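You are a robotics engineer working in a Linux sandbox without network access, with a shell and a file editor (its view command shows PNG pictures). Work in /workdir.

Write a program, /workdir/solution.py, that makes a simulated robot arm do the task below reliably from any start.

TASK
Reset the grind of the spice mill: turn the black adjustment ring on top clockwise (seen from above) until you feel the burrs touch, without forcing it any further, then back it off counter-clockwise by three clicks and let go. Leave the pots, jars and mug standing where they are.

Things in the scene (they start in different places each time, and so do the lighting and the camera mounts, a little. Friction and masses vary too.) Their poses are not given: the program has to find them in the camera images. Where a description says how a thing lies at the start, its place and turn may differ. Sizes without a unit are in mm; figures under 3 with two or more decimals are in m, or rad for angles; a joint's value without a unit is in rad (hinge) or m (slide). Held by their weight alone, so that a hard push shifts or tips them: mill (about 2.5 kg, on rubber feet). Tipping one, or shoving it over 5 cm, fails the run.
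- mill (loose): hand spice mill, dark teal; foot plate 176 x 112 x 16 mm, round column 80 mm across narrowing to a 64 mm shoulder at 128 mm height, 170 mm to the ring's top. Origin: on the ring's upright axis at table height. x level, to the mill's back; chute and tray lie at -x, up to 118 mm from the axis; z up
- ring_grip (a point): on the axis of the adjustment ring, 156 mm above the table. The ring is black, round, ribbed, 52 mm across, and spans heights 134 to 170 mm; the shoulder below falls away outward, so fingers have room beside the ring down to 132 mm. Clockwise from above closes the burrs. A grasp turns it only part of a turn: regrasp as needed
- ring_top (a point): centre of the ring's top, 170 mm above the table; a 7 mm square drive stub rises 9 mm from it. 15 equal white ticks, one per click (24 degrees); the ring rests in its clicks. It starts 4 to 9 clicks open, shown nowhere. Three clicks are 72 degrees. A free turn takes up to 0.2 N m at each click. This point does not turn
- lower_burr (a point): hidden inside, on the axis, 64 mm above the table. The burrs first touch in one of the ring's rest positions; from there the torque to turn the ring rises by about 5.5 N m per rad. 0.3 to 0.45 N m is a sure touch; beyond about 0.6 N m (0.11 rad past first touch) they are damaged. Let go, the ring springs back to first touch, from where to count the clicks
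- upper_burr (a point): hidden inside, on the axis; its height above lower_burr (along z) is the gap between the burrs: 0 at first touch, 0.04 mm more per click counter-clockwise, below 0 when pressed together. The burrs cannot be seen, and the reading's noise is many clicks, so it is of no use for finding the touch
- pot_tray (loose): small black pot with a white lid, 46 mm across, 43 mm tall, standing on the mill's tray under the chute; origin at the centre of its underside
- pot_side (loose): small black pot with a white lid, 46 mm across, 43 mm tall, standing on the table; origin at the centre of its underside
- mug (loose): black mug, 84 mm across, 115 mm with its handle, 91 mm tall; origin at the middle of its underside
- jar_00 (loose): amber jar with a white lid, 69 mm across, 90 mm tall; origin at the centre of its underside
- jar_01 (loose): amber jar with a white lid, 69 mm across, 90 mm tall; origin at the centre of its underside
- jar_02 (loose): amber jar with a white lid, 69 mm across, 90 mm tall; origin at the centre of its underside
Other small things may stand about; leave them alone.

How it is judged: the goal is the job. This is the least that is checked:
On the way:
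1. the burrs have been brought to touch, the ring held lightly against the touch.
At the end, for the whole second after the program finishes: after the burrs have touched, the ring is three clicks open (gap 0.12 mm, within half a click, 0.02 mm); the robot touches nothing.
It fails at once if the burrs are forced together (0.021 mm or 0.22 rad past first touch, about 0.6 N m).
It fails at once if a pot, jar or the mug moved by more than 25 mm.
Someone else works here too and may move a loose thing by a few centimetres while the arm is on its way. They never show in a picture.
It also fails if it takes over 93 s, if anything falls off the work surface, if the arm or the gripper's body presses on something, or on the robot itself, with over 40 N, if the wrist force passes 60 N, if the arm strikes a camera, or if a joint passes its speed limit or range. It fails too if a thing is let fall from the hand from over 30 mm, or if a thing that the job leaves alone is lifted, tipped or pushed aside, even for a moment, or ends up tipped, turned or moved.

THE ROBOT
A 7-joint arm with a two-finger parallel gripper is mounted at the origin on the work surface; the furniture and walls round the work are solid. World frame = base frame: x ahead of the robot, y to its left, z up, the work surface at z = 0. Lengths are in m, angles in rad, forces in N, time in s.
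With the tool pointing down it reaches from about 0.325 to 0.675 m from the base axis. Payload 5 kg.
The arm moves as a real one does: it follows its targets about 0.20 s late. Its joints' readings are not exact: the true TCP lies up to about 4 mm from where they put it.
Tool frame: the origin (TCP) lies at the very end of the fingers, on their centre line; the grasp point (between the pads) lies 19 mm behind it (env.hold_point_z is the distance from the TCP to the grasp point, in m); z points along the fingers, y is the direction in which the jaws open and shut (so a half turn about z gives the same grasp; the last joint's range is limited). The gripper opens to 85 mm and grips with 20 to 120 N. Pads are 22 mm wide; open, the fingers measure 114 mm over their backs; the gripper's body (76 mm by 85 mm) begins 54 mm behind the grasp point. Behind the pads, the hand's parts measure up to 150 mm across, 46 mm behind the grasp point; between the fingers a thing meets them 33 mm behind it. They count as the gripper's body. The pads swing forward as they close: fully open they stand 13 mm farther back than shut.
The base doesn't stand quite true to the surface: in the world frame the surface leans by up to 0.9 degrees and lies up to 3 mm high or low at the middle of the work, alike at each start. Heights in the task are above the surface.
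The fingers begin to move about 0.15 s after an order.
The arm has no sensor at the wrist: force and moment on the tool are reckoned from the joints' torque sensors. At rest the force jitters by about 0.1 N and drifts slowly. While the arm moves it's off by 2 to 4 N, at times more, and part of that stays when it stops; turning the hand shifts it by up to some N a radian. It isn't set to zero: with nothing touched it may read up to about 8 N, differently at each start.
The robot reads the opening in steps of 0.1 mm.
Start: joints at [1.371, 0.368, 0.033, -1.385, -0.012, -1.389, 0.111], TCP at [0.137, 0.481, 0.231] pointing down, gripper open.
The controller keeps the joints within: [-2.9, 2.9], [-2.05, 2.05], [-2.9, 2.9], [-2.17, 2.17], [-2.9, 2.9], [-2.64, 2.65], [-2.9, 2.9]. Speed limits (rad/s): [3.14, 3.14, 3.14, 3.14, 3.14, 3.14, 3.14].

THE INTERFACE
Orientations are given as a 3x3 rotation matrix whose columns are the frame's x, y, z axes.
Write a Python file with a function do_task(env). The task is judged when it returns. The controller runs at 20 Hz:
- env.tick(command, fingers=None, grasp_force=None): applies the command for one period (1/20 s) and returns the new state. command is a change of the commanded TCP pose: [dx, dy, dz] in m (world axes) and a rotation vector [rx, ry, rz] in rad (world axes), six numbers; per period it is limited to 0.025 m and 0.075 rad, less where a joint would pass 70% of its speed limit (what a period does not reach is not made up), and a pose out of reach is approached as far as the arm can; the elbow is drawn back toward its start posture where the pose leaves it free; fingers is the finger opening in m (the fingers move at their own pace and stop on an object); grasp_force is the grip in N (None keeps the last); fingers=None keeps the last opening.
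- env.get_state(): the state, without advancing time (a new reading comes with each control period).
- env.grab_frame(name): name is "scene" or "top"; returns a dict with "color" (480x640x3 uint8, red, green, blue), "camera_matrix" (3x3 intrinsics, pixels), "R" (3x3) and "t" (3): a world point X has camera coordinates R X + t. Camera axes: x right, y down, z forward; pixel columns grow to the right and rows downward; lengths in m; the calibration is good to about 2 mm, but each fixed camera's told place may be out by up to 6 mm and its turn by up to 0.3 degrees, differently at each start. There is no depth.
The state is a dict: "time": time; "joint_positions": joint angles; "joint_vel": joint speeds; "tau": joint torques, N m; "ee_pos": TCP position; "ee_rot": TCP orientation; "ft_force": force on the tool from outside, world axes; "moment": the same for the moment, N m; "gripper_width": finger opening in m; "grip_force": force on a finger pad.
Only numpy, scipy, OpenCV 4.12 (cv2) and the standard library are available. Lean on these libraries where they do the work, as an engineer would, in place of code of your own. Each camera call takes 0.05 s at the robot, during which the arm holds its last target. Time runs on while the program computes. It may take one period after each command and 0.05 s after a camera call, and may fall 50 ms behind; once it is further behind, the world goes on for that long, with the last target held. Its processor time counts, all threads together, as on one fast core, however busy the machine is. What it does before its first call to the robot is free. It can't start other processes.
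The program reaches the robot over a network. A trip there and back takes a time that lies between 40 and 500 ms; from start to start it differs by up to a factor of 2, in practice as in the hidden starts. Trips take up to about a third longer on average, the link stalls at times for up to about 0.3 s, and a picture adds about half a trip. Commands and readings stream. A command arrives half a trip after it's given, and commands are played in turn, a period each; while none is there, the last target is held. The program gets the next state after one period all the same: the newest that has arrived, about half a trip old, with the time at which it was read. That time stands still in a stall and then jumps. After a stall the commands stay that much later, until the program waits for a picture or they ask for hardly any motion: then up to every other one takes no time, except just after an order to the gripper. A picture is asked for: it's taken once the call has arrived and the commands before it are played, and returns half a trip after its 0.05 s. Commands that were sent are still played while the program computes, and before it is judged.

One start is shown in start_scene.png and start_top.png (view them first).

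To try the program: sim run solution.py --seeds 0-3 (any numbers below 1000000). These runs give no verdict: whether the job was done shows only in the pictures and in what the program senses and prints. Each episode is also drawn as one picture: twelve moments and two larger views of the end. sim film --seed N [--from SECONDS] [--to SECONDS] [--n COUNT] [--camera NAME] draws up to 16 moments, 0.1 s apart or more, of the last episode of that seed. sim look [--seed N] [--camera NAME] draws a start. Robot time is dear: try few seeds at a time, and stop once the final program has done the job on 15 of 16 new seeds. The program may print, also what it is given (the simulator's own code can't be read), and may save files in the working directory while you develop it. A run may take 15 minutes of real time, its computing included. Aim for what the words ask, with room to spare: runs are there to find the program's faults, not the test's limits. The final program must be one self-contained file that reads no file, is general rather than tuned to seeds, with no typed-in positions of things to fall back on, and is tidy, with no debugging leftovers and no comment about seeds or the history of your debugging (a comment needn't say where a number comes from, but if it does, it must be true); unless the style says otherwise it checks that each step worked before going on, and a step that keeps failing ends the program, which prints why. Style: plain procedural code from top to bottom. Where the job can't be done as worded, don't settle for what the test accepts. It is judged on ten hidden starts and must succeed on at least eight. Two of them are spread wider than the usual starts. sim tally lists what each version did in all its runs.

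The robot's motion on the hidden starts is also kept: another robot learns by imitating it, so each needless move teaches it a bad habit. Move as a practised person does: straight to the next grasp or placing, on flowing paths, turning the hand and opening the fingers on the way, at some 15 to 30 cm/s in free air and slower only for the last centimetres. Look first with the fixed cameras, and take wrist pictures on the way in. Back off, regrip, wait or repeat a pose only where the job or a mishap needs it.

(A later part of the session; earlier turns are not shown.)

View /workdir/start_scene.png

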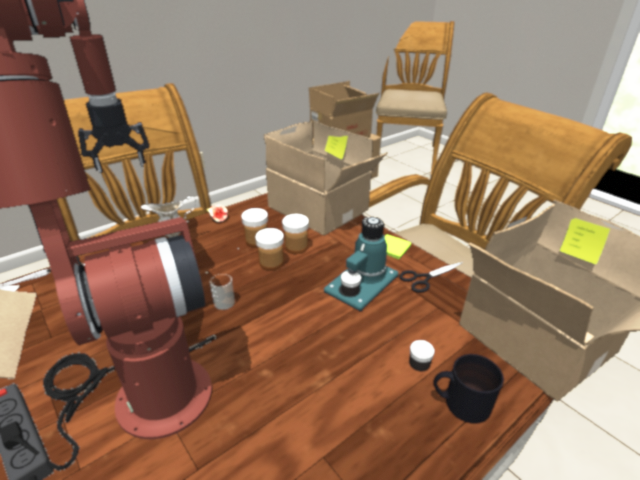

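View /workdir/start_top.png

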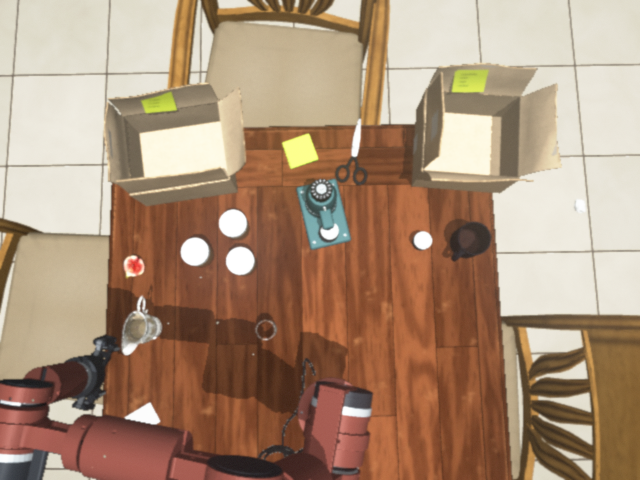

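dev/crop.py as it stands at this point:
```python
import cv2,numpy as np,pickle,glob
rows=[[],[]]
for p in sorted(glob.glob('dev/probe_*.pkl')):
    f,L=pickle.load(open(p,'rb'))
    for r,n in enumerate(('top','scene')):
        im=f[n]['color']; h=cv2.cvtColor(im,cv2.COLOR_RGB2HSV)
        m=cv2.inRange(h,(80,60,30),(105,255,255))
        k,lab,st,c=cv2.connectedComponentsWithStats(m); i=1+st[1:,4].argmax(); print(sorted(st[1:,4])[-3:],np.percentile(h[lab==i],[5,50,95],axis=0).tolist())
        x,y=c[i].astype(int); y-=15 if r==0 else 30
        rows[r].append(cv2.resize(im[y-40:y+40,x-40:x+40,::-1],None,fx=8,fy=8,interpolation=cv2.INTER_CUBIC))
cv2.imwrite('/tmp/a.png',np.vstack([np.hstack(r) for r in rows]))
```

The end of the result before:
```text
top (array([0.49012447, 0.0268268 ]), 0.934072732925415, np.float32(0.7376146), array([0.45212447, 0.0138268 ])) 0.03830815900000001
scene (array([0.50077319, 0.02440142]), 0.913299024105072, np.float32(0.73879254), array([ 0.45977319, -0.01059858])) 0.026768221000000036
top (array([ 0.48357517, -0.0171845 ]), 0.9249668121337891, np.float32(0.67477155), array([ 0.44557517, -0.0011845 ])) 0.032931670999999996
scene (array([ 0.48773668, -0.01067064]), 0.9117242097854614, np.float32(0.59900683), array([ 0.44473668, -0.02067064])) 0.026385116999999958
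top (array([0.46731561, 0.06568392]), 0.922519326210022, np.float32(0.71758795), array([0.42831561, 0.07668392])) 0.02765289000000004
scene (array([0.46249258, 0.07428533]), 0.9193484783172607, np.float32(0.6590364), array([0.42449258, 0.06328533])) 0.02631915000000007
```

```bash
cd /workdir; sed '/^if __name__/,$d' dev/vis.py > dev/e1.py; cat >> dev/e1.py <<'E'
import pickle
from scipy.spatial.transform import Rotation as Rot
def do_task(env):
    L=[];F={}
    s=env.get_state(); c=np.r_[s['ee_pos'],np.arctan2(s['ee_rot'][1,0],s['ee_rot'][0,0])]
    def go(p,tag,w=None,g=None):
        d=p-c; c[:]=p
        s=env.tick([*d[:3],0,0,d[3]],w,g); L.append(dict(s,cmd=c.copy(),tag=tag,w=w)); return s
    def move(p,T,tag):
        a=c.copy(); n=int(T*20)
        for i in range(1,n+1):
            u=i/n; go(a+(p-a)*(3*u*u-2*u**3),tag)
    def hold(n,tag,w=None,g=None): return [go(c.copy(),tag,w,g) for _ in range(n)]
    def wr(S): return np.mean([np.r_[s['ee_rot'].T@s['ft_force'],s['ee_rot'].T@s['moment']] for s in S],0)
    for n in('top','scene'): F[n]=env.grab_frame(n)
    a=find_ring(F['top'])[0]; b=find_ring(F['scene'])[0]; xy=(a+b)/2; print(a,b)
    yaw=np.arctan2(xy[1],xy[0])+1.65
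    move(np.r_[xy,0.205,yaw],2.8,'go'); hold(3,'h')
    F['hover']=env.grab_frame('scene'); print(find_ring(F['hover']),L[-1]['joint_positions'])
    move(np.r_[xy,0.141,yaw],0.8,'down'); hold(6,'h')
    F['low']=env.grab_frame('scene');F['lowtop']=env.grab_frame('top'); print(find_ring(F['low']))
    z=wr(hold(6,'zero'))
    w=0.08
    while w>0.045:
        w-=0.0005
        s=go(c.copy(),'close',w,20); f=wr([s])-z
        if abs(f[1])>2 or s['grip_force']>3: break
    S=hold(16,'touch'); f=wr(S[-6:])-z; w=S[-1]['gripper_width']
    ey=np.sign(f[1])*(w-0.052)/2; ex=(f[5]+np.sign(f[1])*w/2*f[0])/f[1]
    print(f,w,ex,ey)
    move(c+np.r_[s['ee_rot']@[np.clip(ex,-.01,.01),ey,0],0],0.4,'centre'); hold(10,'h')
    hold(20,'grip',0.04,30)
    F['grip']=env.grab_frame('scene'); print(find_ring(F['grip']))
    for i in range(400):
        s=go(c-[0,0,0,0.01],'turn'); f=wr([s])-z
        if abs(f[5])>0.3 or np.hypot(*f[:2])>15: break
    hold(20,'stop')
    for i in range(66): go(c+[0,0,0,0.02],'back')
    hold(10,'h'); hold(15,'open',0.085)
    pickle.dump((F,L,z),open('/workdir/dev/e1.pkl','wb'))
E
cat > dev/plot.py <<'E'
import cv2,numpy as np
def plot(panels,path='/tmp/a.png',W=1800,H=260):
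    out=[]
    for title,x,Y in panels:
        im=np.full((H,W,3),255,np.uint8); Y=np.array(Y,float).reshape(len(x),-1); x=np.array(x)
        lo,hi=Y.min(),Y.max()+1e-9; X=lambda v:(60+(v-x.min())/(np.ptp(x)+1e-9)*(W-80)); V=lambda v:H-20-(v-lo)/(hi-lo)*(H-40)
        def ticks(a,b,n):
            s=10**np.floor(np.log10((b-a)/n)); s*=min([k for k in(1,2,5,10) if (b-a)/s/k<=n]); return np.arange(np.ceil(a/s),b/s)*s
        for v in ticks(lo,hi,8): cv2.line(im,(60,int(V(v))),(W,int(V(v))),(220,)*3); cv2.putText(im,'%.3g'%v,(2,int(V(v))+4),0,.45,(0,0,0))
        for v in ticks(x.min(),x.max(),30): cv2.line(im,(int(X(v)),0),(int(X(v)),H-15),(220,)*3); cv2.putText(im,'%.3g'%v,(int(X(v))-8,H-3),0,.45,(0,0,0))
        for y,c in zip(Y.T,[(0,0,220),(0,150,0),(220,0,0),(0,0,0),(200,0,200),(0,160,200),(150,150,0)]): cv2.polylines(im,[np.c_[X(x),V(y)].astype(np.int32)],False,c,1,cv2.LINE_AA)
        cv2.putText(im,title,(70,15),0,.55,(0,0,0)); out.append(im)
    cv2.imwrite(path,np.vstack(out))
E
cat > dev/p1.py <<'E'
import pickle,sys; from plot import *
F,L,z=pickle.load(open('/workdir/dev/e1.pkl','rb'))
A=lambda k:np.array([s[k] for s in L]); t=A('time'); R=A('ee_rot'); yaw=np.unwrap(np.arctan2(R[:,1,0],R[:,0,0]))
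tag=A('tag'); i0=tag=='zero'; f=A('ft_force')-A('ft_force')[i0].mean(0); m=A('moment')-A('moment')[i0].mean(0)
k=np.isin(tag,['turn','stop','back'])
plot([('F',t,f),('M',t,m),('w,grip',t,np.c_[A('gripper_width')*1e3,A('grip_force')]),('pos err',t,np.clip((A('ee_pos')-A('cmd')[:,:3])*1e3,-3,3)),('Mz,tau7 vs clicks',(yaw[k][0]-yaw[k])/np.radians(24),np.c_[m[k,2],A('tau')[k,6]-A('tau')[i0,6].mean()])])
for s,a,b in zip(L,f,m):
    if s['tag'] in('close','touch','centre','grip'): print(s['tag'],round(s['time'],2),s['w'] and round(s['w'],4),round(s['gripper_width'],4),round(s['grip_force'],2),(s['ee_rot'].T@a).round(2),(s['ee_rot'].T@b).round(3))
cv2.imwrite('/tmp/b.png',np.hstack([cv2.resize(F[n]['color'][100:300,290:440,::-1],None,fx=3.2,fy=3.2,interpolation=cv2.INTER_CUBIC) for n in('hover','low','grip','lowtop')]))
E
sim run dev/e1.py --seeds 0; python3 dev/p1.py
```

View /tmp/a.png

View /tmp/b.png

```text
seed 0: ran (25.92 s)
  peaks (forces smoothed over 0.04 s; joint_speed as a share of its limit): {'wrist_N': 23.74, 'joint_speed': 0.33}
  printed:
    [ 0.48357517 -0.0171845 ] [ 0.48773668 -0.01067064]
    (array([ 0.48667499, -0.011156  ]), 0.9212661981582642, np.float32(0.7006253), array([ 0.44367499, -0.021156  ])) [ 0.24787088  0.3939839  -0.22606046 -1.44738791  0.09061912 -1.30609504
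     -1.59720218]
    (array([ 0.48708685, -0.01085293]), 0.8897500038146973, np.float32(0.6872496), array([ 0.44408685, -0.02085293]))
    [  0.12937658 -10.56357893 -11.43408817   2.26003821  -0.0157904
       0.04158936] 0.06611 -0.003532213162635766 -0.007055000000000002
    (array([ 0.48819542, -0.01162059]), 0.8520199060440063, np.float32(0.77901053), array([ 0.44419542, -0.02162059]))
seed 0 drawn, picture: /workdir/pics/film_4_0.png
1 run
close 5.4 0.0795 0.0854 0.0 [0.07 0.08 0.04] [-0.01  -0.001 -0.007]
close 5.45 0.079 0.0854 0.0 [-0.13  0.07 -0.08] [ 0.004 -0.022 -0.006]
close 5.5 0.0785 0.0854 0.0 [-0.13  0.08  0.17] [-0.03  -0.021  0.011]
close 5.55 0.078 0.0854 0.0 [-0.15  0.18 -0.02] [-0.023 -0.009 -0.006]
close 5.6 0.0775 0.0854 0.0 [-0.18  0.02  0.17] [-0.005 -0.014  0.007]
close 5.65 0.077 0.081 0.0 [-0.11 -0.02  0.27] [-0.001 -0.026 -0.001]
close 5.7 0.0765 0.0791 0.0 [-0.17  0.02  0.25] [-0.031 -0.043 -0.023]
close 5.75 0.076 0.0785 0.0 [-0.21  0.17  0.2 ] [-0.021 -0.039 -0.011]
close 5.8 0.0755 0.078 0.0 [-0.11  0.08  0.23] [-0.013 -0.027  0.006]
close 5.85 0.075 0.0776 0.0 [-0.1   0.14  0.2 ] [-0.033 -0.012 -0.009]
close 5.9 0.0745 0.077 0.0 [-0.13  0.15  0.17] [-0.036 -0.041  0.008]
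close 5.95 0.074 0.0766 0.0 [-0.2   0.21  0.26] [-0.044 -0.038  0.005]
close 6.0 0.0735 0.076 0.0 [-0.16  0.26  0.19] [-0.037 -0.035 -0.012]
close 6.05 0.073 0.0756 0.0 [-0.19  0.12  0.22] [-0.028 -0.017 -0.011]
close 6.1 0.0725 0.075 0.0 [-0.04  0.17  0.26] [-0.034 -0.017 -0.006]
close 6.15 0.072 0.0746 0.0 [-0.15  0.24  0.3 ] [-0.044 -0.021 -0.013]
close 6.2 0.0715 0.074 0.0 [-0.11  0.21  0.23] [-0.041 -0.031 -0.004]
close 6.25 0.071 0.0735 0.0 [-0.12  0.19  0.29] [-0.041 -0.027 -0.003]
close 6.3 0.0705 0.073 0.0 [-0.13  0.18  0.27] [-0.043 -0.017 -0.012]
close 6.35 0.07 0.0725 0.0 [-0.08  0.24  0.25] [-0.046 -0.018  0.   ]
close 6.4 0.0695 0.0721 0.0 [-0.16  0.2   0.28] [-0.047 -0.019 -0.007]
close 6.45 0.069 0.0715 0.0 [-0.1   0.19  0.25] [-0.036 -0.018  0.005]
close 6.5 0.0685 0.0711 0.0 [-0.06  0.25  0.24] [-0.045 -0.026 -0.002]
close 6.55 0.068 0.0705 0.0 [-0.14  0.23  0.27] [-0.048 -0.032  0.005]
close 6.6 0.0675 0.0701 0.0 [-0.14  0.23  0.23] [-0.05  -0.025 -0.005]
close 6.65 0.067 0.0695 0.0 [-0.13  0.18  0.34] [-0.032 -0.017 -0.012]
close 6.7 0.0665 0.0691 0.03 [-0.07  0.17  0.25] [-0.041 -0.008  0.005]
close 6.75 0.066 0.0685 1.56 [ 0.23 -2.94 -3.04] [0.635 0.022 0.021]
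touch 6.8 None 0.0681 3.03 [ 0.48 -6.13 -6.43] [1.327 0.06  0.042]
touch 6.85 None 0.0677 4.5 [ 0.57 -8.93 -9.51] [1.919 0.078 0.06 ]
touch 6.9 None 0.0671 4.69 [ 0.03 -9.6  -9.89] [ 2.022 -0.013  0.025]
touch 6.95 None 0.0667 5.2 [  0.14 -10.63 -10.55] [ 2.243 -0.012  0.047]
touch 7.0 None 0.0662 5.77 [  0.54 -11.8  -13.06] [2.515 0.039 0.061]
touch 7.05 None 0.0661 5.76 [  0.23 -11.59 -12.3 ] [2.473 0.009 0.05 ]
touch 7.1 None 0.0661 5.68 [  0.35 -11.48 -12.19] [2.458 0.009 0.042]
touch 7.15 None 0.0661 5.61 [  0.26 -11.38 -11.99] [2.426 0.    0.049]
touch 7.2 None 0.0661 5.54 [  0.35 -11.16 -11.86] [2.382 0.012 0.055]
touch 7.25 None 0.0661 5.48 [  0.23 -11.06 -11.68] [2.332 0.006 0.028]
touch 7.3 None 0.0661 5.42 [  0.23 -10.88 -11.68] [ 2.318 -0.012  0.047]
touch 7.35 None 0.0661 5.37 [  0.27 -10.74 -11.64] [ 2.312 -0.01   0.037]
touch 7.4 None 0.0661 5.31 [  0.11 -10.65 -11.48] [ 2.272 -0.009  0.048]
touch 7.45 None 0.0661 5.25 [  0.04 -10.47 -11.33] [ 2.244 -0.026  0.041]
touch 7.5 None 0.0661 5.2 [  0.02 -10.35 -11.27] [ 2.221 -0.02   0.04 ]
touch 7.55 None 0.0661 5.15 [  0.11 -10.28 -11.19] [ 2.193 -0.018  0.036]
centre 7.6 None 0.0661 5.1 [  0.08 -10.15 -11.06] [ 2.177 -0.018  0.042]
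centre 7.65 None 0.0661 5.05 [  0.05 -10.01 -11.  ] [ 2.155 -0.029  0.039]
centre 7.7 None 0.0661 5.01 [  0.09  -9.92 -10.94] [ 2.127 -0.017  0.048]
centre 7.75 None 0.0661 4.84 [  0.18  -9.54 -10.44] [ 2.054 -0.013  0.039]
centre 7.8 None 0.0661 3.75 [ 0.28 -7.29 -7.45] [1.557 0.013 0.027]
centre 7.85 None 0.066 1.89 [ 0.21 -3.57 -3.85] [0.753 0.006 0.02 ]
centre 7.9 None 0.066 0.94 [ 0.71 -1.48 -1.54] [0.33  0.117 0.03 ]
centre 7.95 None 0.066 0.0 [0.35 0.55 0.48] [-0.081  0.046  0.022]
grip 8.5 0.04 0.066 0.0 [ 0.42  0.8  -0.22] [-0.111  0.053  0.025]
grip 8.55 0.04 0.066 0.0 [ 0.45  0.66 -0.19] [-0.106  0.085  0.031]
grip 8.6 0.04 0.066 0.0 [ 0.35  0.73 -0.25] [-0.103  0.06   0.034]
grip 8.65 0.04 0.066 0.0 [ 0.32  0.71 -0.25] [-0.098  0.054  0.032]
grip 8.7 0.04 0.066 0.0 [ 0.4   0.7  -0.26] [-0.105  0.067  0.026]
grip 8.75 0.04 0.0614 0.0 [ 0.38  0.7  -0.  ] [-0.116  0.072  0.023]
grip 8.8 0.04 0.0541 5.3 [  0.74  -6.88 -10.35] [1.849 0.094 0.025]
grip 8.85 0.04 0.0512 29.57 [ 1.37 -5.44 -9.48] [1.172 0.266 0.007]
grip 8.9 0.04 0.0512 29.6 [ 1.02 -6.39 -9.28] [1.309 0.186 0.008]
grip 8.95 0.04 0.0512 29.6 [ 1.11 -6.45 -9.4 ] [1.299 0.195 0.013]
grip 9.0 0.04 0.0512 29.6 [ 1.06 -6.34 -9.38] [ 1.291e+00  1.860e-01 -1.000e-03]
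grip 9.05 0.04 0.0512 29.59 [ 0.99 -6.27 -9.28] [1.287 0.194 0.008]
grip 9.1 0.04 0.0512 29.59 [ 1.09 -6.2  -9.28] [1.28  0.186 0.002]
grip 9.15 0.04 0.0512 29.59 [ 0.99 -6.13 -9.26] [1.248 0.184 0.002]
grip 9.2 0.04 0.0512 29.59 [ 0.99 -6.07 -9.15] [1.24  0.194 0.012]
grip 9.25 0.04 0.0512 29.59 [ 1.   -6.03 -9.18] [1.227 0.199 0.016]
grip 9.3 0.04 0.0512 29.59 [ 0.96 -5.93 -9.12] [1.216 0.18  0.016]
grip 9.35 0.04 0.0512 29.59 [ 0.96 -5.82 -9.05] [1.189 0.181 0.012]
grip 9.4 0.04 0.0512 29.59 [ 0.95 -5.73 -8.97] [1.184 0.18  0.014]
grip 9.45 0.04 0.0512 29.6 [ 0.97 -5.75 -8.91] [1.177 0.175 0.003]
```

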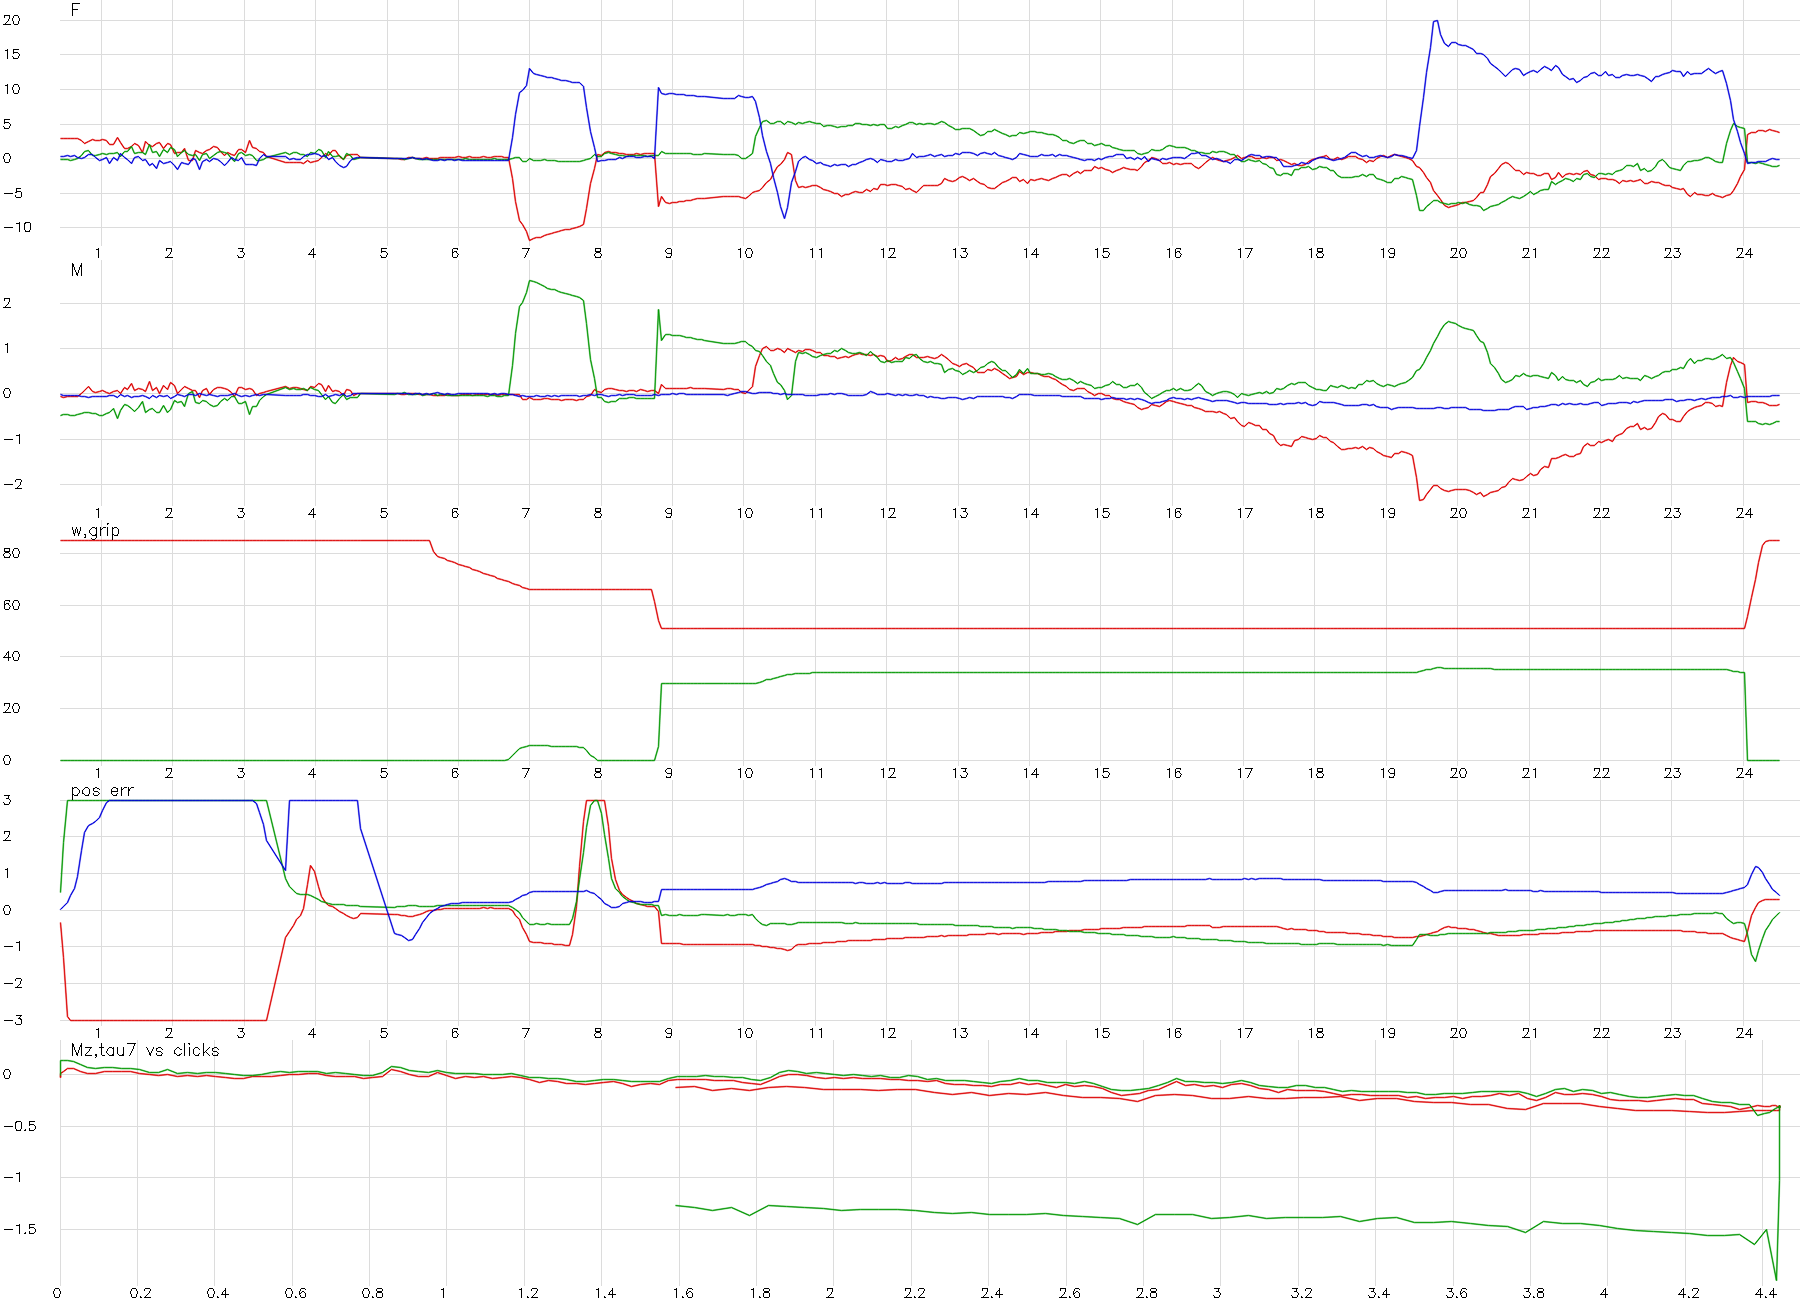

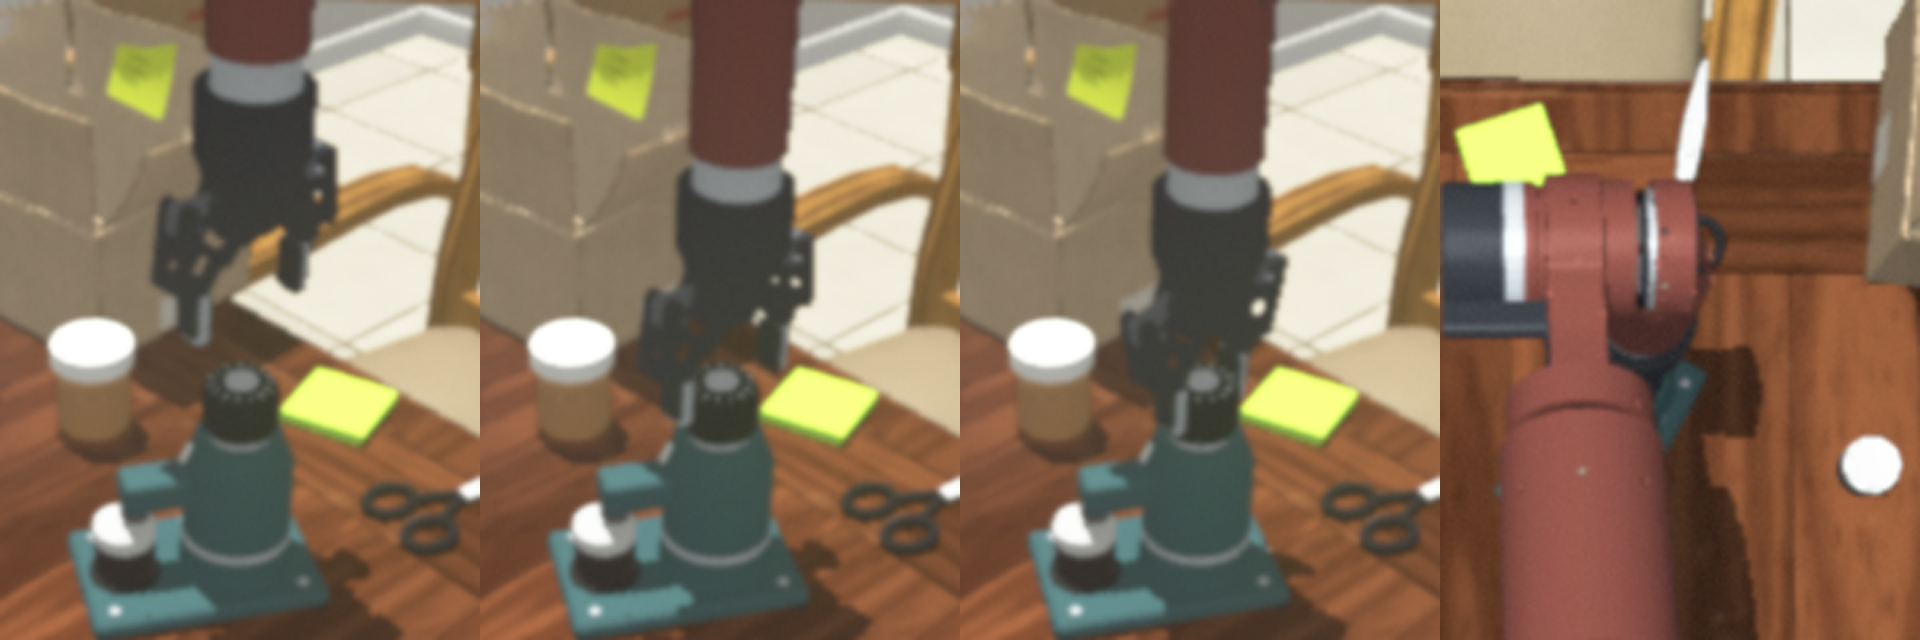

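```bash
cd /workdir; cat > dev/p2.py <<'E'
import pickle,sys; from plot import *
F,L,z=pickle.load(open(sys.argv[1],'rb'))
A=lambda k:np.array([s[k] for s in L]); t=A('time'); R=A('ee_rot'); yaw=np.unwrap(np.arctan2(R[:,1,0],R[:,0,0]))
tag=A('tag'); f=A('ft_force'); m=A('moment')
mr=m-np.cross([0,0,-0.21],f)
plot([('F',t,f),('Mxy at ring',t,mr[:,:2]),('Mz',t,m[:,2]),('tau7',t,A('tau')[:,6]),('q',t,A('joint_positions')),('yaw err',t,yaw-A('cmd')[:,3])],sys.argv[2],H=220)
E
python3 dev/p2.py dev/e1.pkl /tmp/a.png
python3 - <<'E'
s=open('dev/e1.py').read()
i=s.index("    F['hover']"); 
s=s[:i]+'''    hold(20,'zero')
    for i in range(130): go(c-[0,0,0,0.03],'turn')
    hold(20,'h')
    for i in range(65): go(c+[0,0,0,0.06],'back')
    hold(20,'h')
    for k in range(6):
        move(c-[0,0,0,0.419],0.6,'turn'); hold(12,'h')
    pickle.dump((F,L,0),open('/workdir/dev/e2_%d.pkl'%(abs(F['top']['t'][0])*1e6),'wb'))
'''
open('dev/e2.py','w').write(s)
E
sim run dev/e2.py --seeds 0-1; ls dev; set -- dev/e2_*.pkl; python3 dev/p2.py $1 /tmp/b.png; python3 dev/p2.py $2 /tmp/c.png
```

View /tmp/a.png

View /tmp/b.png

View /tmp/c.png

```text
seed 0: ran (24.67 s)
  peaks (forces smoothed over 0.04 s; joint_speed as a share of its limit): {'wrist_N': 0.61, 'joint_speed': 0.37}
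  printed:
    [ 0.48357517 -0.0171845 ] [ 0.48773668 -0.01067064]
seed 1: ran (24.6 s)
  peaks (forces smoothed over 0.04 s; joint_speed as a share of its limit): {'wrist_N': 0.59, 'joint_speed': 0.37}
  printed:
    [0.49012447 0.0268268 ] [0.50077319 0.02440142]
seed 0 drawn, picture: /workdir/pics/film_6_0.png
seed 1 drawn, picture: /workdir/pics/film_6_1.png
2 run
crop.py
e1.pkl
e1.py
e2.py
e2_50476.pkl
e2_59070.pkl
p1.py
p2.py
plot.py
probe.py
probe_50476.pkl
probe_59070.pkl
probe_61198.pkl
vis.py
```

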